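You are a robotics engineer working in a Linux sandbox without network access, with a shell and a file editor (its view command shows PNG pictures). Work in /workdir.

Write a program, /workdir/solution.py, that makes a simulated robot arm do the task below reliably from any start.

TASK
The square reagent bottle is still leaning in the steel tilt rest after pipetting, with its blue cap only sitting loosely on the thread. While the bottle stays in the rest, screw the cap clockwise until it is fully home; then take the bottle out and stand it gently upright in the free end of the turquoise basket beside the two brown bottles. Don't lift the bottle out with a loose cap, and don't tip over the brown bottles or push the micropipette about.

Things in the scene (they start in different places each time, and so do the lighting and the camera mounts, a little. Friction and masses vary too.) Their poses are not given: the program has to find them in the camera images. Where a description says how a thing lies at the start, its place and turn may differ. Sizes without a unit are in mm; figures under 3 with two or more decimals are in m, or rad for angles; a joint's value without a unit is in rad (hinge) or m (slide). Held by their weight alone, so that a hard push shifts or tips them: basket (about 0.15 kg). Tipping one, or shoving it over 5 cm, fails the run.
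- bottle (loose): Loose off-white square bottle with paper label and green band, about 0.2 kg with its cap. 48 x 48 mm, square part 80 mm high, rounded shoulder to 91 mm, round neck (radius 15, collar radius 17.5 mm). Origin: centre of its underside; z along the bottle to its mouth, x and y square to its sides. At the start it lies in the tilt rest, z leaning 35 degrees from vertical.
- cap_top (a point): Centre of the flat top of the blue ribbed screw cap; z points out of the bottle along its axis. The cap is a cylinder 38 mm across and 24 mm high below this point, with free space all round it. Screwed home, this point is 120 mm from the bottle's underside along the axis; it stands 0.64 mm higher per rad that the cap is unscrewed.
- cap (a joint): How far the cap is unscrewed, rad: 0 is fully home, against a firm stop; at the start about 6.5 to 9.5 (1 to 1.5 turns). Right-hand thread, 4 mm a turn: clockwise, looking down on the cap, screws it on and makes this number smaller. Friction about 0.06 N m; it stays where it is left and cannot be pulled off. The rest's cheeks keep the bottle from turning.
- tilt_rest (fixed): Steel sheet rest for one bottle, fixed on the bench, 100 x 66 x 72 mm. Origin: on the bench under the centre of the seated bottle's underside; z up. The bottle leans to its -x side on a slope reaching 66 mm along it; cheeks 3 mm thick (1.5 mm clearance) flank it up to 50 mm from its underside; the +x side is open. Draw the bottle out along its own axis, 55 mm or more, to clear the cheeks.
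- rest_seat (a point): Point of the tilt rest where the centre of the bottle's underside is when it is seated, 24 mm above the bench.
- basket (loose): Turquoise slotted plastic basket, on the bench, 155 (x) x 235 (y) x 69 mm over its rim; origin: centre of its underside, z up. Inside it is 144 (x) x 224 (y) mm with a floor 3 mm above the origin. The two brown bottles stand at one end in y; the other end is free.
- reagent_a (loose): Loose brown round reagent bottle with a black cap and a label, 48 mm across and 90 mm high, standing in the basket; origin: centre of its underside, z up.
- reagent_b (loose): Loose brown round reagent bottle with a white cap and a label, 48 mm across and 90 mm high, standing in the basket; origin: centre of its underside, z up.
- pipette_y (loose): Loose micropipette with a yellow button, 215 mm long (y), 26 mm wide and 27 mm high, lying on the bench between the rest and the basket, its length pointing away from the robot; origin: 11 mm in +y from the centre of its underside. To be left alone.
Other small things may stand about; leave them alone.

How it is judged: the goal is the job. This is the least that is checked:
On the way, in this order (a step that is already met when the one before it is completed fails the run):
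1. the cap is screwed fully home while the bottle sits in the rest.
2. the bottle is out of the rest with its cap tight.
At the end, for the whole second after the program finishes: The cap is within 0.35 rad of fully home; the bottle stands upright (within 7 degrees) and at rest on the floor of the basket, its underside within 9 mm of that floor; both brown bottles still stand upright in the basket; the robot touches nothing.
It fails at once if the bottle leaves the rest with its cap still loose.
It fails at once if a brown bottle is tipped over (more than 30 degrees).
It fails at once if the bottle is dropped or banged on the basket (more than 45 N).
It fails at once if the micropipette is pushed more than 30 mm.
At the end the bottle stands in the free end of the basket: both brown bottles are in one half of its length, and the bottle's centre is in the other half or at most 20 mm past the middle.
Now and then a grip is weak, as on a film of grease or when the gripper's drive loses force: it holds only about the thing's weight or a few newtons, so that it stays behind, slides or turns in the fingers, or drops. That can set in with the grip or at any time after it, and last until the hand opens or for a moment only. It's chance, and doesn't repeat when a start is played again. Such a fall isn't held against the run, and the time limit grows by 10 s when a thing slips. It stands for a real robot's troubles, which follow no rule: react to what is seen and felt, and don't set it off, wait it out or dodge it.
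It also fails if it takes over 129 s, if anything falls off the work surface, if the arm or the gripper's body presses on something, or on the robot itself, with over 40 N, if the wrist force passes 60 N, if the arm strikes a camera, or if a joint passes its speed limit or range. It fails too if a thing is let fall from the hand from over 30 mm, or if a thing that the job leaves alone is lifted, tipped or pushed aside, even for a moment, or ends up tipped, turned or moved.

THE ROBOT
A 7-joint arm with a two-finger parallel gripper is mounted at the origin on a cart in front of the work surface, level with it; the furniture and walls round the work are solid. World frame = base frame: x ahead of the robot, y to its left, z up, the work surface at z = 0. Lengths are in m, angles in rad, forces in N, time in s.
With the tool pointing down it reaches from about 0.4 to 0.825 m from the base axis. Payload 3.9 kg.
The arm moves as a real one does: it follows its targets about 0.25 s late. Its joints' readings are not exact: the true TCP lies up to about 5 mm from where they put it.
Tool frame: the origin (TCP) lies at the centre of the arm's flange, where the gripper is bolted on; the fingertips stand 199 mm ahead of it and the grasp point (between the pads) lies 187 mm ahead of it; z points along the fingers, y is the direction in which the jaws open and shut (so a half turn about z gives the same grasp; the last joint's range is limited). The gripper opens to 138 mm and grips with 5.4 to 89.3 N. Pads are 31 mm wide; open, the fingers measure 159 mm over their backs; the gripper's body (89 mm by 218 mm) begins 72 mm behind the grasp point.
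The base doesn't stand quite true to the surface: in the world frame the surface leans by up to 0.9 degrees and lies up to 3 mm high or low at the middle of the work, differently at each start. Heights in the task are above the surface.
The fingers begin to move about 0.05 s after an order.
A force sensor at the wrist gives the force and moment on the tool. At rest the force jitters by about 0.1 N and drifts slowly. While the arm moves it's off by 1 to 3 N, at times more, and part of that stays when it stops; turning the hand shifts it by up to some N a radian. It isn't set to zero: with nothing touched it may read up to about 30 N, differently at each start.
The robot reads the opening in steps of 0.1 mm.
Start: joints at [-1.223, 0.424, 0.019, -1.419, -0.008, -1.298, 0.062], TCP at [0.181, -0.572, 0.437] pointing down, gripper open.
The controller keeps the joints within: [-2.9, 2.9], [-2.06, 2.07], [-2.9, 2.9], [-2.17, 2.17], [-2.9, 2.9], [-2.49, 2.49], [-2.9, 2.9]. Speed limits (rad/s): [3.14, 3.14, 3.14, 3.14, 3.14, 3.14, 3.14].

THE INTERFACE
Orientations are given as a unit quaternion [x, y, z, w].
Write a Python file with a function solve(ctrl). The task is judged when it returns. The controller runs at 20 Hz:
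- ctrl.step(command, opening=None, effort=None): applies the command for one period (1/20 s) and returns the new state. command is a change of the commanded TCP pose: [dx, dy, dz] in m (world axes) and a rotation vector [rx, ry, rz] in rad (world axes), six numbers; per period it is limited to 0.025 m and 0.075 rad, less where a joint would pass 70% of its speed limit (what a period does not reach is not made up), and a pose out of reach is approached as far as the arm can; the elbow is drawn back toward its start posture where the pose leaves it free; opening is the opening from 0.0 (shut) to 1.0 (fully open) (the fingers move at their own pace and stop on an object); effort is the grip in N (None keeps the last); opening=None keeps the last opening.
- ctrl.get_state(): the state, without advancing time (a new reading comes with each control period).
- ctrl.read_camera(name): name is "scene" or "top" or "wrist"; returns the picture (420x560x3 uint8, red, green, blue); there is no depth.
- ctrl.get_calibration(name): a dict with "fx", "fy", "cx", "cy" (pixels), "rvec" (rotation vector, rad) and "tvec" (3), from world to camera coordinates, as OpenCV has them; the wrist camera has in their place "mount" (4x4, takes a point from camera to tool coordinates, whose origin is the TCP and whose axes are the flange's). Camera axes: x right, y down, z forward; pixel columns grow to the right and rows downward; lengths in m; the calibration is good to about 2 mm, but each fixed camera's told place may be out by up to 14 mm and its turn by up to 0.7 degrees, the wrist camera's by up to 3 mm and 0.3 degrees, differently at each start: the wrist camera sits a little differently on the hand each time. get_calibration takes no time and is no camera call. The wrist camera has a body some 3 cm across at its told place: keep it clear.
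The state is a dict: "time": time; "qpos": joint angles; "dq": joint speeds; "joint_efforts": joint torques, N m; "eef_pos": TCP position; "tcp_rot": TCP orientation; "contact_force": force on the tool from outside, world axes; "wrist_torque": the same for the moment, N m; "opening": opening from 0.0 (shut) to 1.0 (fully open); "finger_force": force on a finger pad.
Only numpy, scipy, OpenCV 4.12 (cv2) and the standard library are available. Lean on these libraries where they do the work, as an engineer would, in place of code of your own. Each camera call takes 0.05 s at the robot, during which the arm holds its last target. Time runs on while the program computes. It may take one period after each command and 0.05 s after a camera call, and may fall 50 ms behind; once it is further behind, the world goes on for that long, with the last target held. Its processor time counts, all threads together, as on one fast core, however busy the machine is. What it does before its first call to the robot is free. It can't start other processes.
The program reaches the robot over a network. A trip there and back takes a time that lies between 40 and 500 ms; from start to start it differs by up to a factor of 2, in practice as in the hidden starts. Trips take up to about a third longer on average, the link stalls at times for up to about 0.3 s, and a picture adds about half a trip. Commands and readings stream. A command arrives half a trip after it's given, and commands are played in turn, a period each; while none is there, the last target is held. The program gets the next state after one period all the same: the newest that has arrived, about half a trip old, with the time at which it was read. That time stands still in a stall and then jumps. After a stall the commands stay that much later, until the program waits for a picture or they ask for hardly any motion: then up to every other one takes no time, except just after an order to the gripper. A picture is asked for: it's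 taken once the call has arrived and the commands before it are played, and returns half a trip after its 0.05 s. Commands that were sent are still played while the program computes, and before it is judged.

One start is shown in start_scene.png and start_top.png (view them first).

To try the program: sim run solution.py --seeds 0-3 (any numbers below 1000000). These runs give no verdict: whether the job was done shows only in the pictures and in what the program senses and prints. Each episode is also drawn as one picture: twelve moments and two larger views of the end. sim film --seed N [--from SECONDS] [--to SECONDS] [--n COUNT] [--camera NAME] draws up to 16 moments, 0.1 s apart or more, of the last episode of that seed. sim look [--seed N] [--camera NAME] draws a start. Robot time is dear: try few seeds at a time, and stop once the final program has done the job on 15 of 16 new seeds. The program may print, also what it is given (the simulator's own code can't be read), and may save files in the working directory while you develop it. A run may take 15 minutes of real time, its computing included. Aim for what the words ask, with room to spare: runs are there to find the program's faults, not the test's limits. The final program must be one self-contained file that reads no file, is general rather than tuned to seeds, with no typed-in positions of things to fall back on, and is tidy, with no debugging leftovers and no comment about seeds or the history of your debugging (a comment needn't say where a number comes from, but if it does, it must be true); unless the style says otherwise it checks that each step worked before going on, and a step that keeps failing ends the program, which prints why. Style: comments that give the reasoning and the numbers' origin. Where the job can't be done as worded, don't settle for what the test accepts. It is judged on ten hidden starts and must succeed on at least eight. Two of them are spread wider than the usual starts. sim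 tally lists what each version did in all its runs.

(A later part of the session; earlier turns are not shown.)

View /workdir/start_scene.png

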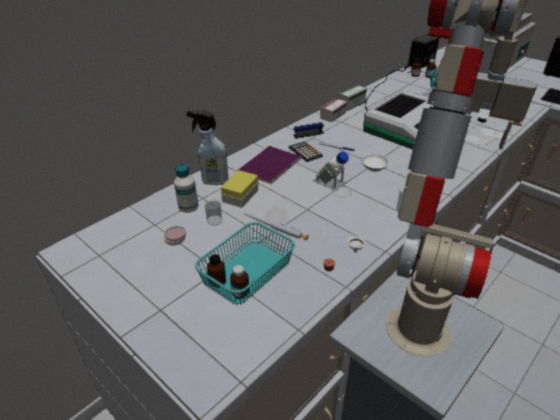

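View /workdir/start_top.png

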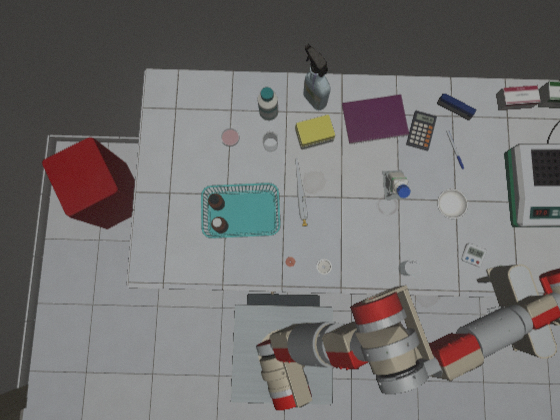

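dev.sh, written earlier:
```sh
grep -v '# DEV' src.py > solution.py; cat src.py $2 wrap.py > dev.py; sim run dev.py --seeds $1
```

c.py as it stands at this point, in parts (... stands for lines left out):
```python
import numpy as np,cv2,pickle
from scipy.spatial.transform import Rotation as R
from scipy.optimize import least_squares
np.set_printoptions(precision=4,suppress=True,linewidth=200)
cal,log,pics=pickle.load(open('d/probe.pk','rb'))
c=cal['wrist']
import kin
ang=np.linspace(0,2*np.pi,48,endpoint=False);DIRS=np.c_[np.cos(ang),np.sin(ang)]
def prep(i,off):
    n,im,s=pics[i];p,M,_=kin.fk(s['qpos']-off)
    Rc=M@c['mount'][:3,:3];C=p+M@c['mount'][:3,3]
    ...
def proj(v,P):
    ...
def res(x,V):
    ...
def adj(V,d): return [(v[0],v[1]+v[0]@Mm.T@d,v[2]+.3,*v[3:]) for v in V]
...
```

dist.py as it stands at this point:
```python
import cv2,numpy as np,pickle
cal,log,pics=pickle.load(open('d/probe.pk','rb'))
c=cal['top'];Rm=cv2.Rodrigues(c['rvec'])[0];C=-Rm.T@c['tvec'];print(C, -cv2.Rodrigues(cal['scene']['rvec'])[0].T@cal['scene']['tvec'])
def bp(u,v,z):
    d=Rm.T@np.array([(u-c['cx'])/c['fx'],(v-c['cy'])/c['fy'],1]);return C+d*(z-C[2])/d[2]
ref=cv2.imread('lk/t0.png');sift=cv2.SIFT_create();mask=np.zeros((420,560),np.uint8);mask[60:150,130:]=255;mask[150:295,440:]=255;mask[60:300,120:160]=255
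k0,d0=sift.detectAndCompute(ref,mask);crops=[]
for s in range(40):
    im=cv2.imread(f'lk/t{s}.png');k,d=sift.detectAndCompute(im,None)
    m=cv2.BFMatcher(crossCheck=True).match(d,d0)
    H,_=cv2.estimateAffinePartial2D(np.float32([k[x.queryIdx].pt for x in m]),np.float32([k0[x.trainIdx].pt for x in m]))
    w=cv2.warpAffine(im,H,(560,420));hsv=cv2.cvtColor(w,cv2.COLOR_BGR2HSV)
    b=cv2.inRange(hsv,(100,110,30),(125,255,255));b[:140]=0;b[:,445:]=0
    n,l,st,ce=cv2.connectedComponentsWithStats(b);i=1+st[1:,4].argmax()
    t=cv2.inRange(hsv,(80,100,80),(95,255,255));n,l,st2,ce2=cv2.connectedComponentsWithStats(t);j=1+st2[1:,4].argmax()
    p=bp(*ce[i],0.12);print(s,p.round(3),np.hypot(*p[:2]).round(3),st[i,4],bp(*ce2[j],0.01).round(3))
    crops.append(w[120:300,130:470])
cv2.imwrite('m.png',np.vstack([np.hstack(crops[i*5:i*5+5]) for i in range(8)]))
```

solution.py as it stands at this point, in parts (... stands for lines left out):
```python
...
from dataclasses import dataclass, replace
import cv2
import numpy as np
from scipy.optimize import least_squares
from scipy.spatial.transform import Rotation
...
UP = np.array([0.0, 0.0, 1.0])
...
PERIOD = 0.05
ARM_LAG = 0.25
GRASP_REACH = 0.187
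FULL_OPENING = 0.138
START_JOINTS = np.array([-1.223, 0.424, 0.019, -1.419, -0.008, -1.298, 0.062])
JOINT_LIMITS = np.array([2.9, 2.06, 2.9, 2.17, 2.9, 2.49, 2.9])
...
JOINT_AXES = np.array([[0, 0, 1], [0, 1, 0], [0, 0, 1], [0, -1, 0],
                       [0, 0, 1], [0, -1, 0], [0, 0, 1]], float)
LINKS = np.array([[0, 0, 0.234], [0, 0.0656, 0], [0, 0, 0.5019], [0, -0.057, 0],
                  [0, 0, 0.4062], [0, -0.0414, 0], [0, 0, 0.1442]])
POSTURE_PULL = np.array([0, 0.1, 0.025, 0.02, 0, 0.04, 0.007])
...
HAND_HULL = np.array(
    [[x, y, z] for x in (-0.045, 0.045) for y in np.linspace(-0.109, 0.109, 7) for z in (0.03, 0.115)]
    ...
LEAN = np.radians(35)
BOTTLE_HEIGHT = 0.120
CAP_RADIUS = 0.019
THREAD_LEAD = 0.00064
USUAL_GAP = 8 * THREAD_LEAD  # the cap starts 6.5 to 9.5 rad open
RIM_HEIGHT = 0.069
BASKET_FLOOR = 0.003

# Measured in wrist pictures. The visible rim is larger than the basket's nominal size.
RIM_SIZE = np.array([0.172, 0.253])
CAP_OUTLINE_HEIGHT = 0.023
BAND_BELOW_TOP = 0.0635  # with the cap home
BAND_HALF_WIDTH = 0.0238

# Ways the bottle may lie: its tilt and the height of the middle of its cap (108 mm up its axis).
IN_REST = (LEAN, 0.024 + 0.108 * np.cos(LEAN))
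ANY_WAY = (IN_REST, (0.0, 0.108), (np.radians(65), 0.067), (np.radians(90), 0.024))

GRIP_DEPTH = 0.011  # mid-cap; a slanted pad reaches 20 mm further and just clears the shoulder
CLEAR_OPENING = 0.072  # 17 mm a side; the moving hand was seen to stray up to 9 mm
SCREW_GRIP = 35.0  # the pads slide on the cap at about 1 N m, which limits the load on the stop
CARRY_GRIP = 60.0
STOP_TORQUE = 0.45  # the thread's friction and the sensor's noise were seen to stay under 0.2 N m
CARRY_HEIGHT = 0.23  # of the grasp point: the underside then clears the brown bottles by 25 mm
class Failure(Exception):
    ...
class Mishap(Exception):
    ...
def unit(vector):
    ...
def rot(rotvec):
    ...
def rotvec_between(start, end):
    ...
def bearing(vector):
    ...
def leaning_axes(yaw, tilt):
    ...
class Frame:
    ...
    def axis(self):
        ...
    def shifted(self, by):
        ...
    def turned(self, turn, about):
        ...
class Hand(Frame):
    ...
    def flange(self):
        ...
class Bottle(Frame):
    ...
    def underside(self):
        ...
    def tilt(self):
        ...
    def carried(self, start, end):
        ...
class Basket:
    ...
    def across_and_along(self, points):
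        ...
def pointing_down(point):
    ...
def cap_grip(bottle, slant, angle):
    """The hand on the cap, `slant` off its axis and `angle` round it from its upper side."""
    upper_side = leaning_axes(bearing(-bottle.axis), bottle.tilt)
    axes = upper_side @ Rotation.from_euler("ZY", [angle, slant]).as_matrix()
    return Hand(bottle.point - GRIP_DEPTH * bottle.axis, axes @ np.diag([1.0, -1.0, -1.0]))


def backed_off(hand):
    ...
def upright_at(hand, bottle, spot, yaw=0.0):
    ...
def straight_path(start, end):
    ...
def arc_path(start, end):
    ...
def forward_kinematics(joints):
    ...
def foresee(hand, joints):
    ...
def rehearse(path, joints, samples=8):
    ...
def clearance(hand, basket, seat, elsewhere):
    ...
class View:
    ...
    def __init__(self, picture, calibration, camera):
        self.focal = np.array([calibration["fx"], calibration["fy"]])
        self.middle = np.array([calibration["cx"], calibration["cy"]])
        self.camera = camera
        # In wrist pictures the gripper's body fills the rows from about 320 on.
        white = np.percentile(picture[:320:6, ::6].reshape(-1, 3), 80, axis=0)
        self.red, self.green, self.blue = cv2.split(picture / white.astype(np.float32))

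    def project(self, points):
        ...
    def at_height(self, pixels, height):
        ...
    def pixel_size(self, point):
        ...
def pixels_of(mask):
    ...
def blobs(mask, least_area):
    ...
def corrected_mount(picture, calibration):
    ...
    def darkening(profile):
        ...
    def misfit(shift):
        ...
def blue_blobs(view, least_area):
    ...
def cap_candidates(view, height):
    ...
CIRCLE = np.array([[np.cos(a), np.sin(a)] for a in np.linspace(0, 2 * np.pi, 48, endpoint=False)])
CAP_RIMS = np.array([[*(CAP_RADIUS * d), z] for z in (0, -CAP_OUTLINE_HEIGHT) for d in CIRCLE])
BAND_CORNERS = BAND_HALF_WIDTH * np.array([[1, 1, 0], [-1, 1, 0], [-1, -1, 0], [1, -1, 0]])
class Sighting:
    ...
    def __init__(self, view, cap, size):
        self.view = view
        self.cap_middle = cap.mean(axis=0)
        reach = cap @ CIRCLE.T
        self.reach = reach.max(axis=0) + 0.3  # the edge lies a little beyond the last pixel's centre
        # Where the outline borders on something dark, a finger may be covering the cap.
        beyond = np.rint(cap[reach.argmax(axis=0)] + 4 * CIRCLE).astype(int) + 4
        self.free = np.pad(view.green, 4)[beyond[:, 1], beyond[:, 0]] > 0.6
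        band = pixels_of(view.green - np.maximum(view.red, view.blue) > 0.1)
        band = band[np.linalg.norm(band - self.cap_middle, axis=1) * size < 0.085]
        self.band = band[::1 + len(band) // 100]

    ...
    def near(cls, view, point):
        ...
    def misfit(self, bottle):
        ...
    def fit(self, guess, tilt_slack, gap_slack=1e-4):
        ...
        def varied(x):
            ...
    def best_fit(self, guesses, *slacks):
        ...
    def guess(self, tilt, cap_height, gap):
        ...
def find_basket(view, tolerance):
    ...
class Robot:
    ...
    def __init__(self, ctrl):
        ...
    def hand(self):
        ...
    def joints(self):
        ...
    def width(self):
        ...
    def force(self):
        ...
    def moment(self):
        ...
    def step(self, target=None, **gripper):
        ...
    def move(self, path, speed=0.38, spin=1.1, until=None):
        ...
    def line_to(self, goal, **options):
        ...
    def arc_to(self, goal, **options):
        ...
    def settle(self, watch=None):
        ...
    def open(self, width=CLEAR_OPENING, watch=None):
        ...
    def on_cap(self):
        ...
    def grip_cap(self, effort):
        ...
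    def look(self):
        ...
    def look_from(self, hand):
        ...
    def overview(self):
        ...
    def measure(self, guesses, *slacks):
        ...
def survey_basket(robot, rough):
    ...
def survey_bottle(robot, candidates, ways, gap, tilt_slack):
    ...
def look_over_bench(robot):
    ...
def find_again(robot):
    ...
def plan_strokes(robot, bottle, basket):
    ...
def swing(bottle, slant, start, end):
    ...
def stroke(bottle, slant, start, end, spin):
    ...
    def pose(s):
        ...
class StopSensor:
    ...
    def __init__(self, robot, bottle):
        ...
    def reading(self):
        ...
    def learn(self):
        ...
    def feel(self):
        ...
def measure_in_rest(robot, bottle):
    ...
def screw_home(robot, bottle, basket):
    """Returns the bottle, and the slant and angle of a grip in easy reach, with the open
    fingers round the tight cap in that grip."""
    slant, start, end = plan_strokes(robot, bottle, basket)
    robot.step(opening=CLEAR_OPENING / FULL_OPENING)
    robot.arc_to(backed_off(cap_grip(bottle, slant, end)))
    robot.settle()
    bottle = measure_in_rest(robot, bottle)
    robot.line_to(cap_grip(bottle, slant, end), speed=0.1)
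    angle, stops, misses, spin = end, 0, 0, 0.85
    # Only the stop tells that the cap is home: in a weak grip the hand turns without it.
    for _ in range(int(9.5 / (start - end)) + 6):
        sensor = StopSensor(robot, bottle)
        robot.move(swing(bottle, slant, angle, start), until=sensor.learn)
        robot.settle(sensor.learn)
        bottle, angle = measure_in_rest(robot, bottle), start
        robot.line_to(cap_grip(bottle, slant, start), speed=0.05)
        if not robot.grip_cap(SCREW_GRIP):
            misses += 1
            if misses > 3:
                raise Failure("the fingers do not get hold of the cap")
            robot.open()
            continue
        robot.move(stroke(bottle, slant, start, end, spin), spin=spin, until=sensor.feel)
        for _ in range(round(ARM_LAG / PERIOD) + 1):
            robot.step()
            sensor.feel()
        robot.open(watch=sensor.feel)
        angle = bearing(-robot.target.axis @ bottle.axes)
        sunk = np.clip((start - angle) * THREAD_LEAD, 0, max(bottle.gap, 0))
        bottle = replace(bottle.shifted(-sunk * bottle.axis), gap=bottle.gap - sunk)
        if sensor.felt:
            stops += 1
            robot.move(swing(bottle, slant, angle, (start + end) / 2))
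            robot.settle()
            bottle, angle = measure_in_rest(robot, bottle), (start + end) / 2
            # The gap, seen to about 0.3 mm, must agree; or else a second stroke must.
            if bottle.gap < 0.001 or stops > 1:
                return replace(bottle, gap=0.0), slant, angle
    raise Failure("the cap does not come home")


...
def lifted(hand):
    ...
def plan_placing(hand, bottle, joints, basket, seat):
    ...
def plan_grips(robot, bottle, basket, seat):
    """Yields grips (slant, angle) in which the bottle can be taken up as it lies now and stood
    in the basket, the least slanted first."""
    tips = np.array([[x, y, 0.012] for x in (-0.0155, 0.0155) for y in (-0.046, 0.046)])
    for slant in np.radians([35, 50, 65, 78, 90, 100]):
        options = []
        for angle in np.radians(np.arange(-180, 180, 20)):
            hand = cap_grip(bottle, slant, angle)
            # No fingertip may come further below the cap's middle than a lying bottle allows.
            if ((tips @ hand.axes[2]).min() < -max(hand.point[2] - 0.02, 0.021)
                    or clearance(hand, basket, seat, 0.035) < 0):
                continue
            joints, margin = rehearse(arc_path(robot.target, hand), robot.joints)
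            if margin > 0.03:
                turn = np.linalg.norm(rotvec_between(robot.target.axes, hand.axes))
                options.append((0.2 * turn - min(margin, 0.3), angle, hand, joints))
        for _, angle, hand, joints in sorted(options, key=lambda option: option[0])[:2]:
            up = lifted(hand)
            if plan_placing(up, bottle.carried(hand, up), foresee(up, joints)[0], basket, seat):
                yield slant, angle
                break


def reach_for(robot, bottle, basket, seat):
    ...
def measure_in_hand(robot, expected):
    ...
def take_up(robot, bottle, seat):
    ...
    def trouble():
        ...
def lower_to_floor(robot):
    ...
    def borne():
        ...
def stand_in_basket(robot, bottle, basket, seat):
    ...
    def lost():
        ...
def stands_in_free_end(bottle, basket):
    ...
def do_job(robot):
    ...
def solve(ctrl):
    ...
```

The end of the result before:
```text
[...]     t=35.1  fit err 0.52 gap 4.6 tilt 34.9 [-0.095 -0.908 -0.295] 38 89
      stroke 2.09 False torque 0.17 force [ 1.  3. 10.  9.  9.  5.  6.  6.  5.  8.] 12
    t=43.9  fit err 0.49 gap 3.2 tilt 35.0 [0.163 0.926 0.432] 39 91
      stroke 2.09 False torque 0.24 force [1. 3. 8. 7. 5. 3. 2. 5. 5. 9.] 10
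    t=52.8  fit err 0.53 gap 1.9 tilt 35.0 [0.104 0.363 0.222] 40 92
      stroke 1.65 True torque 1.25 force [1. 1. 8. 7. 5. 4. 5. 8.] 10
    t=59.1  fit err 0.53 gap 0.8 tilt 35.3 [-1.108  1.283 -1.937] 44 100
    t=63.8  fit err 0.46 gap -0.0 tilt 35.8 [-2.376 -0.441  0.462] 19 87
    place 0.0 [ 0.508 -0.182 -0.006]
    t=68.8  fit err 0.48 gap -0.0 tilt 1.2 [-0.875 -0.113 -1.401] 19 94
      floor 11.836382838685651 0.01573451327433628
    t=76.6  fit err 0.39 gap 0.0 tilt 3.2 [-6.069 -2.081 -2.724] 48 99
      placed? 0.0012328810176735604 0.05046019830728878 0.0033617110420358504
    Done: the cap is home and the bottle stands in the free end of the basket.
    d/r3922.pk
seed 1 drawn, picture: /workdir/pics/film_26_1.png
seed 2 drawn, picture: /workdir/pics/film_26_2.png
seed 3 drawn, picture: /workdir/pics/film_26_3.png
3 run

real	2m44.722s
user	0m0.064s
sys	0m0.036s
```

```bash
cd /workdir; python3 - <<'E'
import pickle,cv2,numpy as np
ims=[]
for f,idx in (('d/r2559.pk',[-4,-2,-1]),('d/r3922.pk',[5,-2,-1])):
    cal,log,pics=pickle.load(open(f,'rb'));ims.append(np.hstack([pics[i][1][...,::-1] for i in idx]))
cv2.imwrite('m.png',np.vstack(ims))
E
```

View /workdir/m.png

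View /workdir/pics/film_26_3.png

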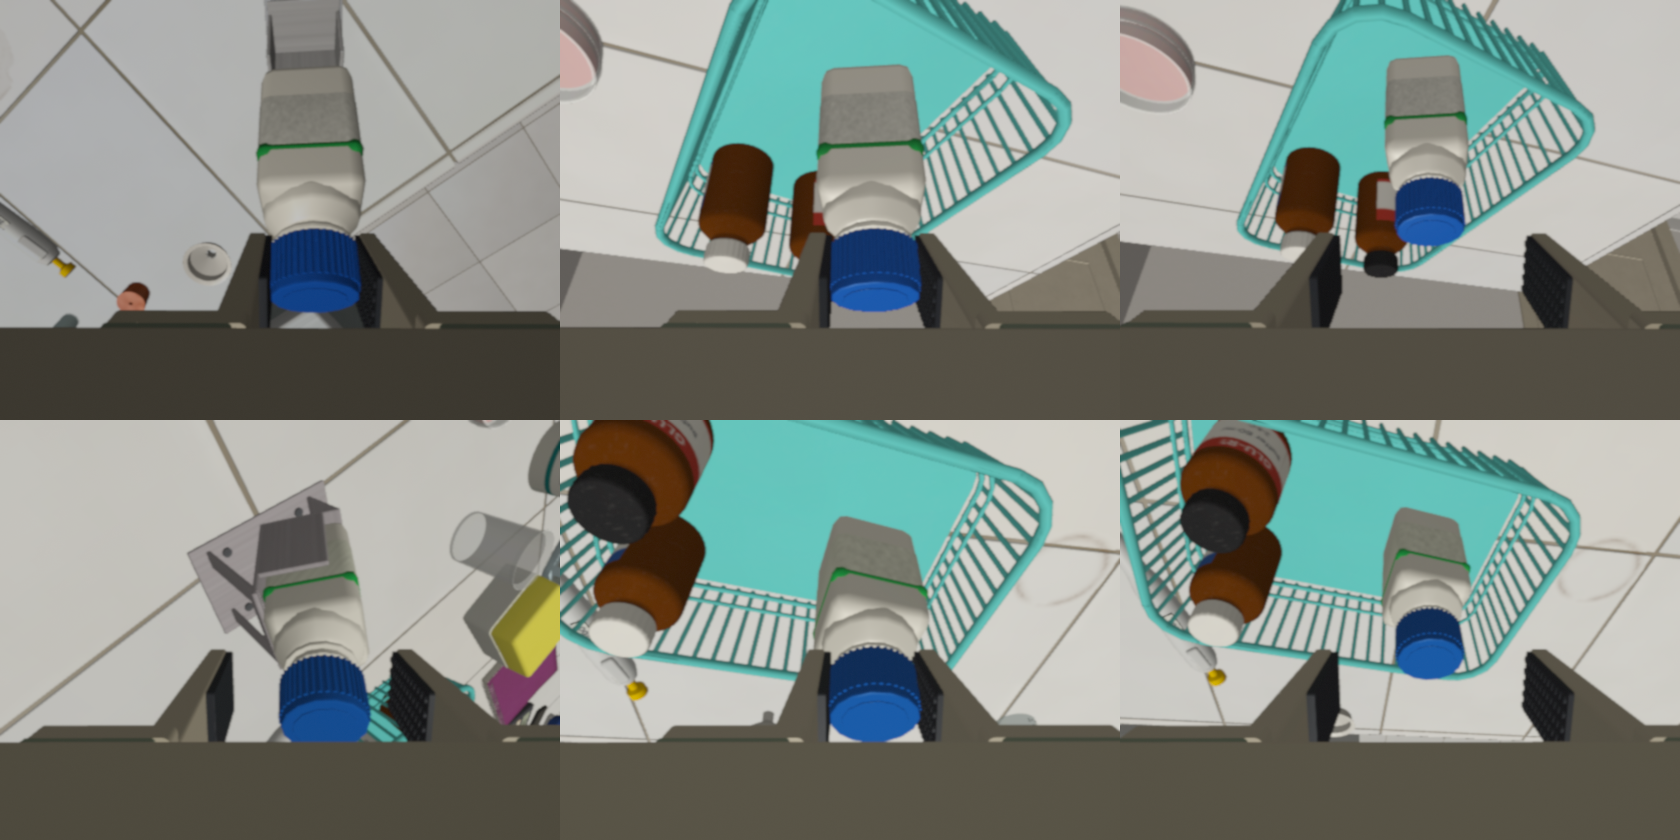

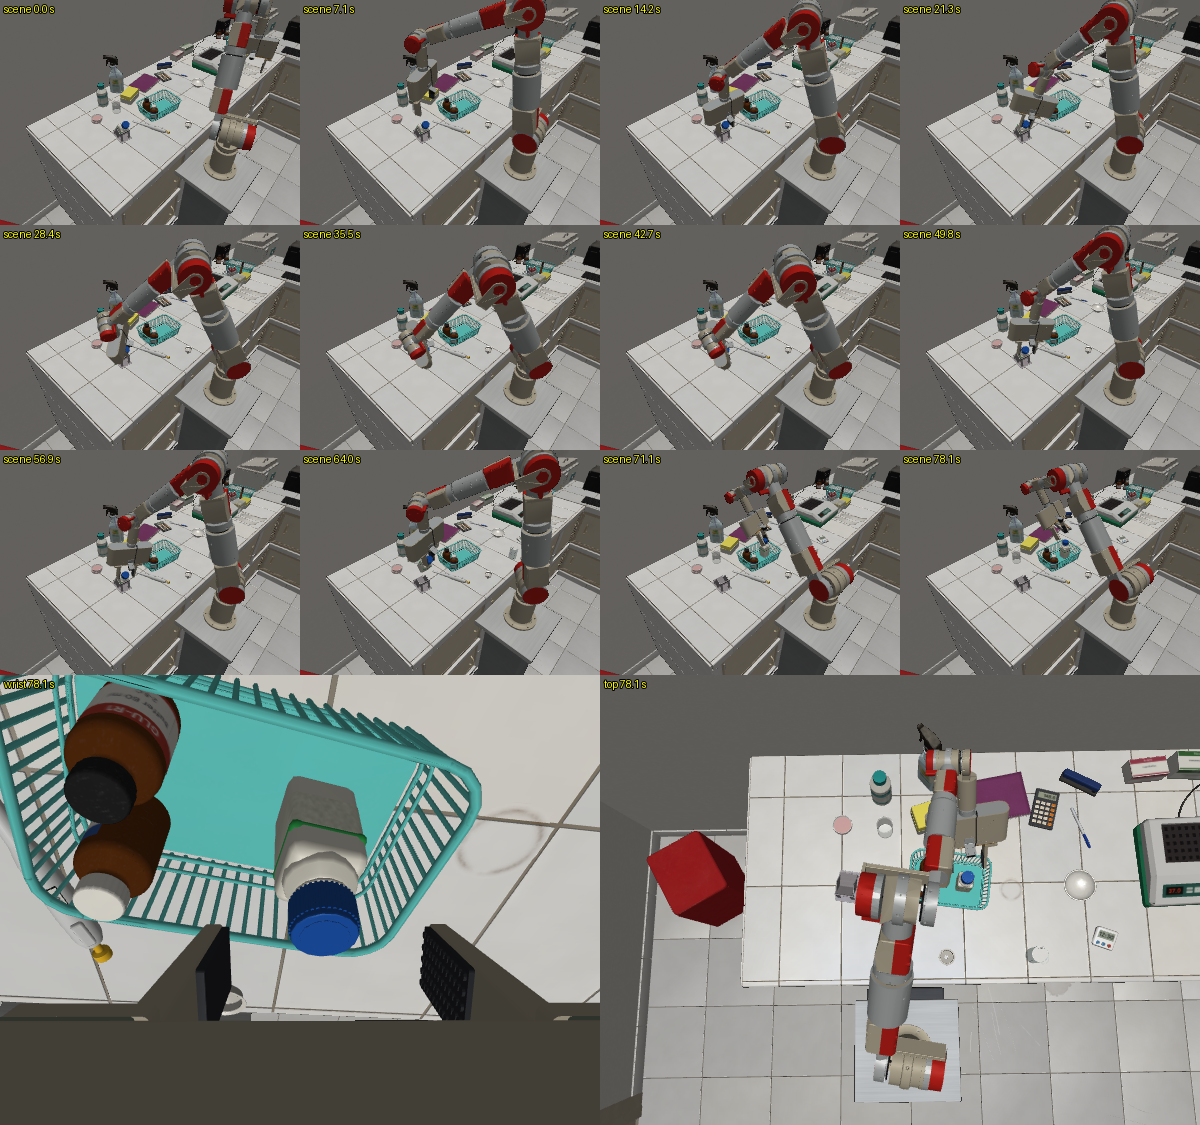

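```bash
cd /workdir; python3 - <<'E'
s=open('src.py').read()
old=s[s.index("        # Where the outline borders on something dark"):s.index("        band = pixels_of(view.green")]
new='''        # The outline is not the cap's own where it meets the picture's edge or the gripper's body.
        column, row = np.rint(cap[reach.argmax(axis=0)] + 4 * CIRCLE).astype(int).T
        beyond = np.pad(view.green, 4, constant_values=-1)[row + 4, column + 4]
        self.free = beyond > np.where(row > BODY_ROW, 0.6, -1)
'''
s=s.replace(old,new)
s=s.replace("        # In wrist pictures the gripper's body fills the rows from about 320 on.\n        white = np.percentile(picture[:320:6","        white = np.percentile(picture[:BODY_ROW:6")
s=s.replace("BAND_HALF_WIDTH = 0.0238\n","BAND_HALF_WIDTH = 0.0238\nBODY_ROW = 312  # the dark body of the gripper begins somewhere below this row\n")
open('src.py','w').write(s)
E
grep -v '# DEV' src.py > solution.py
cat > ba.py <<'E'
import pickle,sys,numpy as np,solution as S
from solution import *
np.set_printoptions(precision=2,suppress=True,linewidth=200)
items=[]
for k,f in enumerate(sys.argv[1:]):
    cal,log,pics=pickle.load(open(f,'rb'));m=corrected_mount(pics[0][1],cal['wrist']);b=None
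    for n,im,s in pics[3:]:
        A=Rotation.from_quat(s['tcp_rot']).as_matrix();v=View(im,cal['wrist'],Frame(s['eef_pos']+A@m.point,A@m.axes))
        g=s['eef_pos']+.187*A[:,2]
        if b is None:
            si=Sighting.near(v,np.r_[g[:2],.115]);b=si.best_fit([si.guess(*IN_REST,USUAL_GAP)],.01);b0=b;kind='rest';fit=b
        elif np.linalg.norm(g-b0.point)<.07:
            si=Sighting.near(v,b.point);fit=b=si.best_fit([b],.01,.003);kind='rest'
        elif s['opening']>.5:
            si=Sighting.near(v,g+.045*A[:,2]-.01*UP);kind='stand'
            fit=si.best_fit([Bottle(g+.045*A[:,2]-.01*UP,leaning_axes(y,0)) for y in (0,.4,.8,1.2)],.01)
            items[-1][2]='home' if items[-1][2]=='rest' else items[-1][2]
        else: continue
        if fit: items.append([k,si,kind,fit])
K=len(sys.argv)-1;N=len(items);print(N)
def res(x,show=False):
    r,eps,h,hb,hw=x[:5]
    S.CAP_RIMS=np.array([[*(r*1e-3*d),z] for z in (0,-h*1e-3) for d in CIRCLE]);S.BAND_BELOW_TOP=hb*1e-3;S.BAND_CORNERS=hw*1e-3*np.array([[1,1,0],[-1,1,0],[-1,-1,0],[1,-1,0]])
    out=[]
    for i,(k,si,kind,f) in enumerate(items):
        y=x[5+3*K+7*i:][:7];b=Bottle(f.point+y[:3]*1e-3,rot(y[3:6]*.01)@f.axes,f.gap+y[6]*1e-3)
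        m=si.misfit(b);m[:si.free.sum()]-=eps
        mid=b.point-b.gap*b.axis
        pr=[(np.degrees(b.tilt)-35)/.8,b.axes[2,1]/.03] if kind!='stand' else list(b.axis[:2]/.012)
        pr.append(b.gap/1e-4*(kind!='rest'));pr+=list((mid*1000-x[5+3*k:8+3*k])/2.5*(kind!='stand'))
        out.append(np.r_[m*.5,pr])
        if show:print(k,kind,mid*1000-x[5+3*k:8+3*k],'%.1f %.1f'%(np.degrees(b.tilt),b.gap*1000),np.abs(m).mean().round(2))
    return out
x0=np.r_[19,0,23,63.5,23.8,np.concatenate([[i for i in items if i[0]==k][2][3].point*1000 for k in range(K)]),np.zeros(7*N)]
o=res(x0);sp=np.zeros((sum(map(len,o)),len(x0)));a=0
for i,e in enumerate(o):
    sp[a:a+len(e),:5]=1;k=items[i][0];sp[a:a+len(e),5+3*k:8+3*k]=1;sp[a:a+len(e),5+3*K+7*i:12+3*K+7*i]=1;a+=len(e)
r=least_squares(lambda x:np.concatenate(res(x)),x0,jac_sparsity=sp,loss='soft_l1',f_scale=.5,max_nfev=60,x_scale='jac')
res(r.x,True);print(r.x[:5],r.x[5:5+3*K].reshape(-1,3))
E
time python3 ba.py d/r2404.pk d/r9749.pk d/r2559.pk d/r3922.pk
```

```text
39
0 rest [-0.63  0.99 -3.83] 35.1 5.5 0.36
0 rest [ 0.01 -0.26  0.18] 35.0 4.3 0.4
0 rest [ 0.28 -2.47  0.59] 34.9 4.7 0.46
0 rest [-0.91  0.6  -0.29] 34.4 4.5 0.48
0 rest [ 0.62 -1.64  0.1 ] 34.9 3.5 0.43
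0 rest [-0.67  0.79  0.  ] 34.8 3.0 0.46
0 rest [ 0.66 -0.91  0.07] 35.0 2.0 0.45
0 rest [-0.77  1.18 -0.  ] 34.7 1.5 0.45
0 rest [ 0.48 -1.19 -0.06] 35.0 0.9 0.47
0 rest [-0.86  0.95  0.01] 34.7 0.0 0.48
0 rest [0.71 0.29 0.93] 34.9 -0.9 0.52
0 home [ 0.99  0.08 -0.11] 34.3 -0.0 0.53
0 stand [-47.37 435.36   2.36] 0.4 0.0 0.39
1 rest [-0.46 -0.7  -5.03] 35.1 6.0 0.3
1 rest [ 1.88 -0.09  0.6 ] 34.9 5.1 0.39
1 rest [-0.96 -0.61 -0.13] 34.7 4.7 0.49
1 rest [ 0.17 -0.46  0.31] 34.6 3.7 0.47
1 rest [-0.44  0.48  0.28] 34.6 2.3 0.48
1 rest [-0.29  0.34  0.41] 34.4 0.9 0.52
1 rest [-0.16  0.09  0.27] 34.6 -0.4 0.5
1 home [ 1.13  1.05 -0.45] 33.7 -0.0 0.5
1 stand [ 182.45 -427.85   -3.98] 0.1 0.0 0.36
2 rest [-0.16 -0.1  -5.85] 35.1 5.5 0.34
2 rest [ 1.85 -0.69 -0.08] 35.0 4.7 0.42
2 rest [-0.15  0.44  0.33] 34.8 3.8 0.56
2 rest [-0.43  0.08  0.69] 34.8 2.3 0.58
2 rest [-0.28  0.55  0.5 ] 34.8 1.2 0.56
2 rest [-0.09  0.79  0.5 ] 34.9 -0.0 0.57
2 home [ 0.04 -1.48 -0.6 ] 34.3 -0.0 0.55
2 stand [195.74 465.94   5.41] 0.0 0.0 0.41
3 rest [-0.59  0.39 -6.47] 35.1 7.8 0.34
3 rest [1.33 0.66 0.14] 35.2 6.4 0.37
3 rest [0.38 0.76 0.45] 35.0 6.5 0.48
3 rest [-0.29 -0.13 -0.29] 35.0 5.5 0.47
3 rest [-0.61 -0.79 -0.25] 35.0 3.9 0.5
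3 rest [-0.54  0.01  0.25] 34.9 2.4 0.48
3 rest [-0.37  0.29  0.32] 35.0 1.1 0.51
3 home [ 1.43 -2.37  0.74] 35.1 0.0 0.52
3 stand [  48.95 -375.32   -1.6 ] 1.8 0.0 0.43
[17.78 -1.54 21.26 61.74 22.92] [[ 482.51 -172.09  124.35]
 [ 349.32  298.42  123.89]
 [ 335.94 -298.79  118.18]
 [ 457.26  191.46  119.69]]

real	0m8.653s
user	0m10.173s
sys	0m0.364s
```

```bash
cd /workdir; sed -i 's/^SCREW_GRIP = 35.0 .*/SCREW_GRIP = 40.0  # the pads slide on the cap at a little over 1 N m, which spares the stop/; s/The gap, seen to about 0.3 mm, must agree/The gap, which is seen to within 1 mm, must agree/' src.py; grep -v '# DEV' src.py > solution.py
cat > off.py <<'E'
import pickle,time,numpy as np,cv2,collections
from solution import *
np.set_printoptions(precision=2,suppress=True,linewidth=200)
c=pickle.load(open('d/probe.pk','rb'))[0]['top'];A=rot(c['rvec']).T
bad=0
for s in range(40):
    v=View(cv2.imread(f'lk/t{s}.png')[...,::-1].copy(),c,Frame(-A@c['tvec'],A));b=find_basket(v,.2);cs=cap_candidates(v,.112)
    if b is None or len(cs)!=1 or b.to_free_end[1]>-.9: print(s,b,cs)
class Rb: pass
rng=np.random.default_rng(0);L=[]
def robot_at(p):
    r=Rb();r.target=pointing_down(np.r_[p[:2],.24]);r.joints=rehearse(arc_path(forward_kinematics(START_JOINTS)[0],r.target),START_JOINTS)[0];return r
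for i in range(150):
    side=rng.choice([-1,1]);seat=np.array([rng.uniform(.38,.68),side*rng.uniform(.06,.36),.024]);yaw=rng.uniform(-.75,.75)
    if np.hypot(*seat[:2])<.46: continue
    ax=leaning_axes(yaw,LEAN);bot=Bottle(seat+.125*ax[:,2],ax,.005);t=rng.uniform(-.3,.3)
    bk=Basket(np.array([rng.uniform(.38,.62),-side*rng.uniform(max(.06,.29-abs(seat[1])),.38),0]),np.array([np.sin(t),-np.cos(t),0]))
    r=robot_at(bot.point)
    try: sl,a,b=plan_strokes(r,bot,bk)
    except Failure: print('nostroke',bot.point,yaw,np.hypot(*bot.point[:2]));continue
    L.append(np.degrees(a-b))
    e=cap_grip(bot,sl,b);q,m1=rehearse(arc_path(r.target,backed_off(e)),r.joints)
    g=cap_grip(bot,sl,(a+b)/2);q,_=rehearse(straight_path(e,g),q);d=g.shifted(.065*bot.axis);q,m2=rehearse(straight_path(g,d),q);up=lifted(d);q,m3=rehearse(straight_path(d,up),q)
    p=plan_placing(up,bot.carried(g,up),q,bk,seat)
    if min(m1,m2,m3)<.03 or not p or L[-1]<70: print(bot.point,round(yaw,2),np.degrees([sl,a,b]),np.array([m1,m2,m3]),p is not None)
print(np.percentile(L,[0,5,25,50,100]))
cnt=collections.Counter();t0=time.time()
for i in range(80):
    yaw=rng.uniform(-np.pi,np.pi);ax=leaning_axes(yaw,np.pi/2);P=np.array([rng.uniform(.4,.62),rng.uniform(-.15,.1),.024]);bot=Bottle(P+.06*ax[:,2],ax)
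    bk=Basket(np.array([rng.uniform(.42,.58),.3,0]),np.array([0,-1.,0])) if i%2 else Basket(np.array([rng.uniform(.42,.58),-.33,0]),np.array([0,-1.,0]))
    g=next(plan_grips(robot_at(bot.point),bot,bk,np.array([.5,-.3 if i%2 else .3,.024])),None)
    cnt[g and round(np.degrees(g[0]))]+=1
    if not g: print('nogrip',bot.point,bot.axis,bk.centre)
print(cnt,(time.time()-t0)/80)
E
python3 off.py
```

```text
[0.44 0.34 0.13] 0.09 [ 30.  80. -70.] [0.03 0.42 0.43] True
[ 90.  95. 120. 130. 160.]
nogrip [ 0.44 -0.    0.02] [-0.96 -0.28  0.  ] [ 0.42 -0.33  0.  ]
nogrip [ 0.54 -0.18  0.02] [-0.42 -0.91  0.  ] [ 0.44 -0.33  0.  ]
nogrip [ 0.37 -0.    0.02] [-0.7  -0.71  0.  ] [ 0.44 -0.33  0.  ]
nogrip [0.37 0.13 0.02] [-0.69  0.72  0.  ] [ 0.5  -0.33  0.  ]
nogrip [ 0.35 -0.03  0.02] [-0.93 -0.37  0.  ] [0.56 0.3  0.  ]
nogrip [ 0.64 -0.02  0.02] [1.   0.08 0.  ] [0.49 0.3  0.  ]
nogrip [ 0.54 -0.11  0.02] [-0.8 -0.6  0. ] [ 0.46 -0.33  0.  ]
nogrip [ 0.38 -0.15  0.02] [-0.95 -0.33  0.  ] [ 0.57 -0.33  0.  ]
nogrip [ 0.51 -0.19  0.02] [-0.15 -0.99  0.  ] [ 0.55 -0.33  0.  ]
nogrip [ 0.43 -0.09  0.02] [-0.87  0.49  0.  ] [0.44 0.3  0.  ]
nogrip [ 0.47 -0.03  0.02] [-0.99 -0.14  0.  ] [ 0.52 -0.33  0.  ]
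nogrip [ 0.55 -0.1   0.02] [ 0.72 -0.7   0.  ] [0.46 0.3  0.  ]
nogrip [ 0.54 -0.17  0.02] [ 0.63 -0.78  0.  ] [ 0.56 -0.33  0.  ]
nogrip [ 0.46 -0.16  0.02] [-0.04 -1.    0.  ] [ 0.56 -0.33  0.  ]
nogrip [ 0.38 -0.09  0.02] [-0.81 -0.59  0.  ] [0.56 0.3  0.  ]
nogrip [ 0.42 -0.05  0.02] [-0.98  0.2   0.  ] [ 0.55 -0.33  0.  ]
nogrip [ 0.47 -0.19  0.02] [ 0.31 -0.95  0.  ] [0.52 0.3  0.  ]
nogrip [ 0.6  -0.14  0.02] [ 0.66 -0.75  0.  ] [0.43 0.3  0.  ]
nogrip [ 0.46 -0.04  0.02] [-0.98  0.19  0.  ] [0.54 0.3  0.  ]
nogrip [0.37 0.03 0.02] [-0.8  -0.61  0.  ] [0.57 0.3  0.  ]
nogrip [0.49 0.07 0.02] [0.98 0.21 0.  ] [ 0.53 -0.33  0.  ]
nogrip [ 0.63 -0.05  0.02] [1.   0.06 0.  ] [ 0.44 -0.33  0.  ]
nogrip [ 0.42 -0.02  0.02] [-0.96 -0.29  0.  ] [0.42 0.3  0.  ]
nogrip [ 0.6  -0.13  0.02] [ 0.83 -0.56  0.  ] [ 0.57 -0.33  0.  ]
nogrip [ 0.48 -0.12  0.02] [ 0.85 -0.52  0.  ] [0.52 0.3  0.  ]
nogrip [ 0.56 -0.17  0.02] [-0.74 -0.67  0.  ] [ 0.51 -0.33  0.  ]
nogrip [0.48 0.04 0.02] [-0.98 -0.19  0.  ] [ 0.47 -0.33  0.  ]
nogrip [ 0.5  -0.19  0.02] [-0.55 -0.84  0.  ] [ 0.5  -0.33  0.  ]
nogrip [ 0.38 -0.08  0.02] [-0.99  0.12  0.  ] [ 0.43 -0.33  0.  ]
nogrip [ 0.44 -0.01  0.02] [-0.87 -0.49  0.  ] [0.51 0.3  0.  ]
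Counter({50: 37, None: 30, 78: 9, 65: 4}) 0.18543454110622407
```

```bash
cd /workdir; python3 - <<'E'
s=open('src.py').read()
s=s.replace('''    """The hand on the cap, `slant` off its axis and `angle` round it from its upper side."""''','''    """The hand on the cap, `slant` off its axis and `angle` round it from its upper side.
    A negative slant leans the other way, with the camera on the side nearer the axis."""''')
s=s.replace('''    for slant in np.radians([35, 50, 65, 78, 90, 100]):''','''    for slant in np.radians([35, 50, -50, 65, -65, 78, -78, 90, -90]):''')
open('src.py','w').write(s)
E
grep -v '# DEV' src.py > solution.py; python3 off.py | tail -22; sh dev.sh 4-11 | grep -v -e drawn -e 'basket \['
```

```text
nogrip [ 0.37 -0.    0.02] [-0.7  -0.71  0.  ] [ 0.44 -0.33  0.  ]
nogrip [0.37 0.13 0.02] [-0.69  0.72  0.  ] [ 0.5  -0.33  0.  ]
nogrip [ 0.35 -0.03  0.02] [-0.93 -0.37  0.  ] [0.56 0.3  0.  ]
nogrip [ 0.54 -0.11  0.02] [-0.8 -0.6  0. ] [ 0.46 -0.33  0.  ]
nogrip [ 0.38 -0.15  0.02] [-0.95 -0.33  0.  ] [ 0.57 -0.33  0.  ]
nogrip [ 0.51 -0.19  0.02] [-0.15 -0.99  0.  ] [ 0.55 -0.33  0.  ]
nogrip [ 0.43 -0.09  0.02] [-0.87  0.49  0.  ] [0.44 0.3  0.  ]
nogrip [ 0.47 -0.03  0.02] [-0.99 -0.14  0.  ] [ 0.52 -0.33  0.  ]
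nogrip [ 0.54 -0.17  0.02] [ 0.63 -0.78  0.  ] [ 0.56 -0.33  0.  ]
nogrip [ 0.46 -0.16  0.02] [-0.04 -1.    0.  ] [ 0.56 -0.33  0.  ]
nogrip [ 0.38 -0.09  0.02] [-0.81 -0.59  0.  ] [0.56 0.3  0.  ]
nogrip [ 0.42 -0.05  0.02] [-0.98  0.2   0.  ] [ 0.55 -0.33  0.  ]
nogrip [ 0.46 -0.04  0.02] [-0.98  0.19  0.  ] [0.54 0.3  0.  ]
nogrip [0.37 0.03 0.02] [-0.8  -0.61  0.  ] [0.57 0.3  0.  ]
nogrip [ 0.42 -0.02  0.02] [-0.96 -0.29  0.  ] [0.42 0.3  0.  ]
nogrip [ 0.6  -0.13  0.02] [ 0.83 -0.56  0.  ] [ 0.57 -0.33  0.  ]
nogrip [ 0.56 -0.17  0.02] [-0.74 -0.67  0.  ] [ 0.51 -0.33  0.  ]
nogrip [0.48 0.04 0.02] [-0.98 -0.19  0.  ] [ 0.47 -0.33  0.  ]
nogrip [ 0.5  -0.19  0.02] [-0.55 -0.84  0.  ] [ 0.5  -0.33  0.  ]
nogrip [ 0.38 -0.08  0.02] [-0.99  0.12  0.  ] [ 0.43 -0.33  0.  ]
nogrip [ 0.44 -0.01  0.02] [-0.87 -0.49  0.  ] [0.51 0.3  0.  ]
Counter({50: 37, None: 23, 78: 9, -50: 4, -78: 4, 65: 3}) 0.21607353985309602
seed 4: ran (71.78 s, 0.26 s of it while the program computed)
  peaks (forces smoothed over 0.04 s; joint_speed as a share of its limit): {'wrist_N': 15.24, 'joint_speed': 0.56}
  printed:
    t=10.2  fit err 0.32 gap 5.1 tilt 35.2 [-0.46  -0.551 -1.677] 48 99
    plan [ 30.  45. -80.] [ 0.428 -0.256  0.121] [-0.524  0.232  0.819]
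    t=13.4  fit err 0.35 gap 6.3 tilt 34.8 [6.807 1.913 6.346] 48 97
    t=18.5  fit err 0.42 gap 4.7 tilt 34.8 [-7.268 -6.322 -1.121] 35 98
      stroke 2.18 False torque 0.18 force [1. 3. 6. 4. 4. 3. 4. 4. 3. 5.] 7
    t=27.5  fit err 0.45 gap 3.2 tilt 35.0 [-0.349 -0.395  0.125] 43 100
      stroke 2.18 False torque 0.20 force [3. 2. 0. 1. 3. 3. 7. 7. 5. 7.] 8
    t=36.0  fit err 0.46 gap 1.9 tilt 35.1 [0.213 0.88  0.062] 44 85
      stroke 2.18 False torque 0.15 force [3. 1. 1. 5. 1. 4. 3. 6. 7. 4.] 7
    t=44.6  fit err 0.43 gap 0.3 tilt 35.0 [-0.165 -0.424 -0.049] 43 86
      stroke 2.13 True torque 1.35 force [ 6.  3.  2.  6.  2.  3.  7. 10. 14. 10.] 14
    t=52.1  fit err 0.49 gap -0.1 tilt 35.0 [ 2.613  4.187 -0.5  ] 41 93
    t=56.7  fit err 0.53 gap -0.0 tilt 34.2 [-0.749  0.491  1.13 ] 41 92
    place -29.999999999999996 [ 0.532  0.273 -0.   ]
    t=62.0  fit err 0.48 gap -0.0 tilt 1.5 [-0.056 -0.181 -0.955] 41 99
      floor 12.534673618451844 0.01548672566371681
    t=70.3  fit err 0.40 gap -0.0 tilt 2.1 [-0.549  3.144 -2.147] 48 100
      placed? 7.526208085850347e-05 0.048951928475534444 0.0030994171547357174
    Done: the cap is home and the bottle stands in the free end of the basket.
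    d/r6308.pk
seed 5: ran (69.21 s, 0.21 s of it while the program computed)
  peaks (forces smoothed over 0.04 s; joint_speed as a share of its limit): {'wrist_N': 14.68, 'joint_speed': 0.62}
  printed:
    t=7.6  fit err 0.31 gap 5.1 tilt 35.1 [-0.352  0.195 -3.321] 48 95
    plan [ 30.  80. -50.] [0.494 0.116 0.119] [-0.543  0.186  0.819]
    t=10.8  fit err 0.37 gap 5.0 tilt 34.9 [4.009 2.928 4.142] 48 92
    t=16.0  fit err 0.60 gap 4.9 tilt 35.1 [ -2.851 -10.098  -0.157] 48 91
      stroke 2.27 False torque 0.15 force [2. 3. 5. 2. 4. 3. 6. 8. 9. 7. 2.] 10
    t=25.1  fit err 0.51 gap 4.7 tilt 34.9 [-0.265  1.692  1.121] 48 95
      stroke 2.27 False torque 0.11 force [2. 2. 6. 5. 4. 2. 6. 7. 6. 6. 1.] 7
    t=33.8  fit err 0.52 gap 3.5 tilt 34.9 [-0.159 -0.735  0.053] 48 93
      stroke 2.27 False torque 0.09 force [ 1.  2.  8. 11. 11. 10. 11. 11. 10.  9.  3.] 13
    t=42.5  fit err 0.48 gap 2.4 tilt 35.1 [-0.111  0.568 -0.267] 48 95
      stroke 2.27 True torque 1.22 force [ 3.  3.  7. 11. 12.  9.  9. 11. 12. 14.  2.] 15
    t=50.1  fit err 0.50 gap 0.3 tilt 34.8 [-0.083  4.283 -1.181] 48 95
    t=54.7  fit err 0.58 gap -0.0 tilt 34.3 [-0.323  0.181  1.783] 48 85
    place 0.0 [ 0.442 -0.284 -0.005]
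    t=59.6  fit err 0.56 gap -0.0 tilt 1.4 [-1.156  0.123 -1.399] 48 91
      floor 11.922655098686029 0.013008849557522129
    t=67.8  fit err 0.38 gap -0.0 tilt 2.5 [-4.428 -1.369 -3.025] 48 78
      placed? 0.0006668727656257544 0.05081383988300184 -0.00015125686897506097
    Done: the cap is home and the bottle stands in the free end of the basket.
    d/r3149.pk
seed 6: ran (80.61 s, 0.45 s of it while the program computed)
  peaks (forces smoothed over 0.04 s; joint_speed as a share of its limit): {'wrist_N': 13.24, 'joint_speed': 0.36}
  printed:
    t=9.6  fit err 0.34 gap 5.1 tilt 35.0 [-0.081  0.417 -1.459] 48 74
    plan [ 30.  20. -80.] [ 0.391 -0.244  0.121] [-0.573  0.021  0.819]
    t=12.8  fit err 0.40 gap 6.1 tilt 34.5 [4.563 1.98  5.97 ] 48 87
    t=17.4  fit err 0.49 gap 5.4 tilt 34.3 [-4.43  -5.276 -2.503] 45 95
      stroke 1.75 False torque 0.15 force [1. 4. 4. 5. 7. 8. 9. 9. 9.] 11
    t=25.2  fit err 0.50 gap 4.0 tilt 34.5 [-0.32  -0.504 -1.016] 48 98
      stroke 1.75 False torque 0.15 force [ 1.  2.  2.  4.  8. 10. 13. 16. 13.] 16
    t=32.9  fit err 0.52 gap 2.9 tilt 34.7 [-0.118  0.358 -0.043] 48 99
      stroke 1.75 False torque 0.14 force [ 0.  1.  3.  4.  6.  8. 12. 14. 12.] 14
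    t=40.6  fit err 0.53 gap 1.8 tilt 34.7 [0.026 0.059 0.105] 48 99
      stroke 1.75 False torque 0.11 force [ 1.  1.  1.  4.  6.  8. 10. 13. 13.] 14
    t=48.8  fit err 0.48 gap 0.9 tilt 34.7 [ 0.914 -0.577  1.267] 48 87
      stroke 1.75 False torque 0.16 force [2. 3. 3. 4. 6. 7. 8. 9. 8.] 11
    t=56.5  fit err 0.47 gap -0.2 tilt 34.4 [-0.867  0.431 -1.295] 48 100
      stroke 0.85 True torque 1.20 force [1. 3. 1. 6. 8. 4.] 11
    t=61.0  fit err 0.53 gap -0.5 tilt 34.7 [1.67  2.439 1.999] 48 89
    t=65.5  fit err 0.53 gap -0.0 tilt 34.3 [ 0.43  -0.574  1.545] 48 94
    place 0.0 [0.515 0.196 0.   ]
    t=71.3  fit err 0.52 gap -0.0 tilt 0.7 [-1.046  1.143 -0.479] 48 88
      floor 13.303489975350981 0.014743362831858411
    t=79.1  fit err 0.37 gap -0.0 tilt 0.9 [-2.328  1.581 -2.416] 48 90
      placed? 0.0008631301862318109 0.049415011610637175 0.00239439720270046
    Done: the cap is home and the bottle stands in the free end of the basket.
    d/r7259.pk
seed 7: ran (69.51 s, 0.26 s of it while the program computed)
  peaks (forces smoothed over 0.04 s; joint_speed as a share of its limit): {'wrist_N': 16.21, 'joint_speed': 0.69}
  printed:
    t=8.5  fit err 0.32 gap 5.1 tilt 34.5 [ 0.154 -0.376 -0.108] 48 74
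    plan [ 30.  80. -50.] [0.447 0.269 0.122] [-0.563  0.112  0.819]
    t=12.0  fit err 0.39 gap 4.4 tilt 34.9 [3.912 4.34  3.992] 48 87
    t=17.3  fit err 0.49 gap 4.5 tilt 34.8 [-0.531 -7.015  1.705] 39 86
      stroke 2.27 False torque 0.15 force [1. 2. 5. 2. 2. 3. 3. 4. 6. 5. 2.] 7
    t=26.6  fit err 0.50 gap 3.7 tilt 34.9 [-0.675 -0.967 -0.904] 48 87
      stroke 2.27 False torque 0.22 force [ 1.  3. 14. 15. 14. 11.  9. 10. 10. 10.  2.] 17
    t=35.8  fit err 0.50 gap 2.3 tilt 34.9 [-0.05  -0.848  0.097] 48 89
      stroke 2.27 False torque 0.45 force [ 1.  2. 10. 12.  9.  7.  6.  9.  8.  8.  2.] 12
    t=44.9  fit err 0.52 gap 1.2 tilt 35.1 [-0.348  1.278 -0.285] 48 93
      stroke 0.69 True torque 1.29 force [ 2.  3.  9. 13. 12.] 19
    t=50.0  fit err 0.51 gap -0.0 tilt 34.9 [-1.087  3.812 -0.413] 43 99
    t=54.6  fit err 0.56 gap -0.0 tilt 34.2 [0.398 0.408 2.133] 44 96
    place 29.999999999999996 [ 0.456 -0.353 -0.005]
    t=60.3  fit err 0.53 gap -0.0 tilt 1.0 [-0.783 -0.558 -0.411] 46 89
      floor 11.086865566432742 0.014991150442477869
    t=68.1  fit err 0.39 gap -0.0 tilt 2.1 [-1.946 -2.811 -2.179] 48 93
      placed? 0.0013951947061203633 0.050216346246422544 0.0027723195519942095
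    Done: the cap is home and the bottle stands in the free end of the basket.
    d/r34.pk
seed 8: ran (60.88 s, 0.44 s of it while the program computed)
  peaks (forces smoothed over 0.04 s; joint_speed as a share of its limit): {'wrist_N': 15.98, 'joint_speed': 0.83}
  printed:
    t=8.3  fit err 0.33 gap 5.1 tilt 35.2 [-1.964  1.34  -9.457] 48 94
    plan [ 30.  25. -75.] [ 0.45  -0.204  0.113] [-0.558 -0.132  0.819]
    t=11.0  fit err 0.40 gap 5.8 tilt 34.5 [2.958 2.238 7.215] 48 81
    t=15.4  fit err 0.46 gap 4.9 tilt 34.7 [-0.793 -7.244 -0.132] 43 90
      stroke 1.75 False torque 0.12 force [ 1.  1.  3.  3.  5.  7.  9. 10.  6.] 10
    t=22.9  fit err 0.49 gap 3.8 tilt 34.9 [-1.287  0.586 -1.503] 48 91
      stroke 1.75 False torque 0.15 force [ 1.  4.  1.  3.  7. 10. 13. 12.  6.] 13
    t=30.3  fit err 0.49 gap 2.6 tilt 35.0 [ 0.193 -0.226  0.218] 48 93
      stroke 1.75 False torque 0.14 force [ 1.  0.  2.  3.  6.  8. 12. 12.  4.] 13
    t=37.6  fit err 0.49 gap 1.3 tilt 34.9 [-0.19   0.235  0.018] 48 93
      stroke 1.75 True torque 1.42 force [ 1.  0.  1.  2.  7.  8. 11. 15.  6.] 16
    t=43.8  fit err 0.52 gap 0.6 tilt 35.2 [-0.173  3.239  1.715] 46 86
    t=48.0  fit err 0.51 gap -0.0 tilt 35.1 [ 0.411 -1.051  2.196] 48 93
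    place 0.0 [ 0.453  0.077 -0.003]
    t=52.3  fit err 0.50 gap -0.0 tilt 1.4 [-1.176  0.598 -0.548] 44 88
      floor 12.022299071703715 0.015982300884955752
    t=59.4  fit err 0.39 gap -0.0 tilt 2.5 [-5.058  1.558 -3.667] 48 100
      placed? 0.0012944221514347137 0.0486256625327839 0.0016064787469511205
    Done: the cap is home and the bottle stands in the free end of the basket.
    d/r5467.pk
seed 9: ran (74.77 s, 0.2 s of it while the program computed)
  peaks (forces smoothed over 0.04 s; joint_speed as a share of its limit): {'wrist_N': 16.24, 'joint_speed': 0.7}
  printed:
    t=8.6  fit err 0.34 gap 5.1 tilt 35.7 [-1.76  -0.338 -7.59 ] 48 99
    plan [ 30.  75. -75.] [0.543 0.156 0.115] [-0.573  0.03   0.819]
    t=12.4  fit err 0.40 gap 6.7 tilt 34.9 [6.416 7.22  5.376] 48 76
    t=18.0  fit err 0.47 gap 6.8 tilt 34.7 [ -3.295 -13.446  -0.034] 33 87
      stroke 2.62 False torque 0.11 force [ 2.  3.  4.  2.  3.  6.  7.  9. 12. 11.  9.  1.] 13
    t=28.3  fit err 0.48 gap 5.9 tilt 34.4 [0.103 1.875 0.427] 48 92
      stroke 2.62 False torque 0.17 force [ 1.  2.  2.  9. 11. 10.  9.  9.  9.  7.  7.  2.] 11
    t=38.0  fit err 0.45 gap 4.2 tilt 34.6 [-0.162 -1.404 -0.253] 48 92
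      stroke 2.62 False torque 0.15 force [ 1.  2.  7. 15. 17. 15. 14. 12. 11.  9.  9.  2.] 17
    t=47.7  fit err 0.48 gap 2.7 tilt 34.2 [-0.26   0.097 -0.255] 48 94
      stroke 2.09 True torque 1.50 force [ 3.  4.  6. 14. 16. 14. 12. 10. 13.] 16
    t=54.7  fit err 0.53 gap 0.1 tilt 34.6 [-1.829  5.273  0.383] 43 88
    t=59.6  fit err 0.51 gap -0.0 tilt 33.9 [0.048 0.253 2.358] 48 95
    place 90.0 [ 0.56  -0.288 -0.002]
    t=64.7  fit err 0.53 gap -0.0 tilt 2.7 [-1.651 -1.079 -2.67 ] 48 84
      floor 11.4254083241238 0.012761061946902658
    t=73.3  fit err 0.42 gap 0.0 tilt 3.8 [ 0.774 -5.409 -3.763] 48 82
      placed? -0.0007719212740419906 0.049804618190358946 0.00031209284189633035
    Done: the cap is home and the bottle stands in the free end of the basket.
    d/r0.pk
seed 10: ran (65.83 s, 0.25 s of it while the program computed)
  peaks (forces smoothed over 0.04 s; joint_speed as a share of its limit): {'wrist_N': 13.57, 'joint_speed': 0.5}
  printed:
    t=8.9  fit err 0.30 gap 5.1 tilt 35.0 [-0.533  0.447 -3.533] 48 99
    plan [ 37.  45. -75.] [ 0.422 -0.178  0.119] [-0.548  0.169  0.819]
    t=11.7  fit err 0.43 gap 5.4 tilt 34.5 [5.218 2.093 5.978] 48 95
    t=16.4  fit err 0.46 gap 4.9 tilt 34.5 [-5.74  -7.255 -1.595] 43 98
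      stroke 2.09 False torque 0.18 force [1. 2. 5. 7. 6. 8. 8. 8. 6. 8.] 8
    t=24.7  fit err 0.46 gap 3.9 tilt 34.4 [-0.012  0.17   0.139] 48 90
      stroke 2.09 False torque 0.15 force [ 1.  1.  2.  4.  6.  6. 10. 10.  9.  8.] 11
    t=32.7  fit err 0.50 gap 2.7 tilt 34.4 [-0.008  0.087 -0.091] 48 91
      stroke 2.09 False torque 0.24 force [ 2.  1.  3.  4.  5.  6. 10. 11. 10.  6.] 11
    t=40.8  fit err 0.52 gap 1.3 tilt 34.6 [-0.393 -0.368 -0.158] 48 93
      stroke 2.09 True torque 1.65 force [ 1.  2.  3.  4.  5.  7. 10. 10. 15.  6.] 15
    t=47.8  fit err 0.59 gap 0.1 tilt 34.5 [ 1.236  4.734 -0.058] 48 93
    t=52.1  fit err 0.56 gap -0.0 tilt 33.9 [-1.362  0.397  0.492] 47 92
    place 0.0 [0.447 0.235 0.001]
    t=57.2  fit err 0.59 gap -0.0 tilt 1.1 [ 0.031 -0.543 -0.065] 45 97
      floor 12.216948494999066 0.01548672566371681
    t=64.4  fit err 0.38 gap -0.0 tilt 1.0 [-1.801  0.997 -1.749] 48 84
      placed? 0.0004312543325434978 0.04830946120947797 0.0030457850360725985
    Done: the cap is home and the bottle stands in the free end of the basket.
    d/r5174.pk
seed 11: ran (19.23 s, 0.11 s of it while the program computed)
  peaks (forces smoothed over 0.04 s; joint_speed as a share of its limit): {'wrist_N': 3.93, 'joint_speed': 0.28}
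  printed:
    t=8.8  fit err 0.36 gap 5.1 tilt 34.8 [-1.135 -0.377 -5.21 ] 48 74
    plan [ 30.  70. -80.] [ 0.502 -0.28   0.117] [-0.527  0.227  0.819]
    t=11.8  fit err 0.39 gap 5.7 tilt 34.5 [5.287 2.138 4.404] 48 84
    t=17.3  fit err 2.47 gap -14.8 tilt 90.5 [-2.957 38.57  30.831] 41 99
    t=17.8  fit err 2.44 gap -13.7 tilt 88.3 [-3.406 39.258 31.743] 40 95
    Stopped: the bottle is not seen in its place in the rest.
    d/r1745.pk
8 run
```

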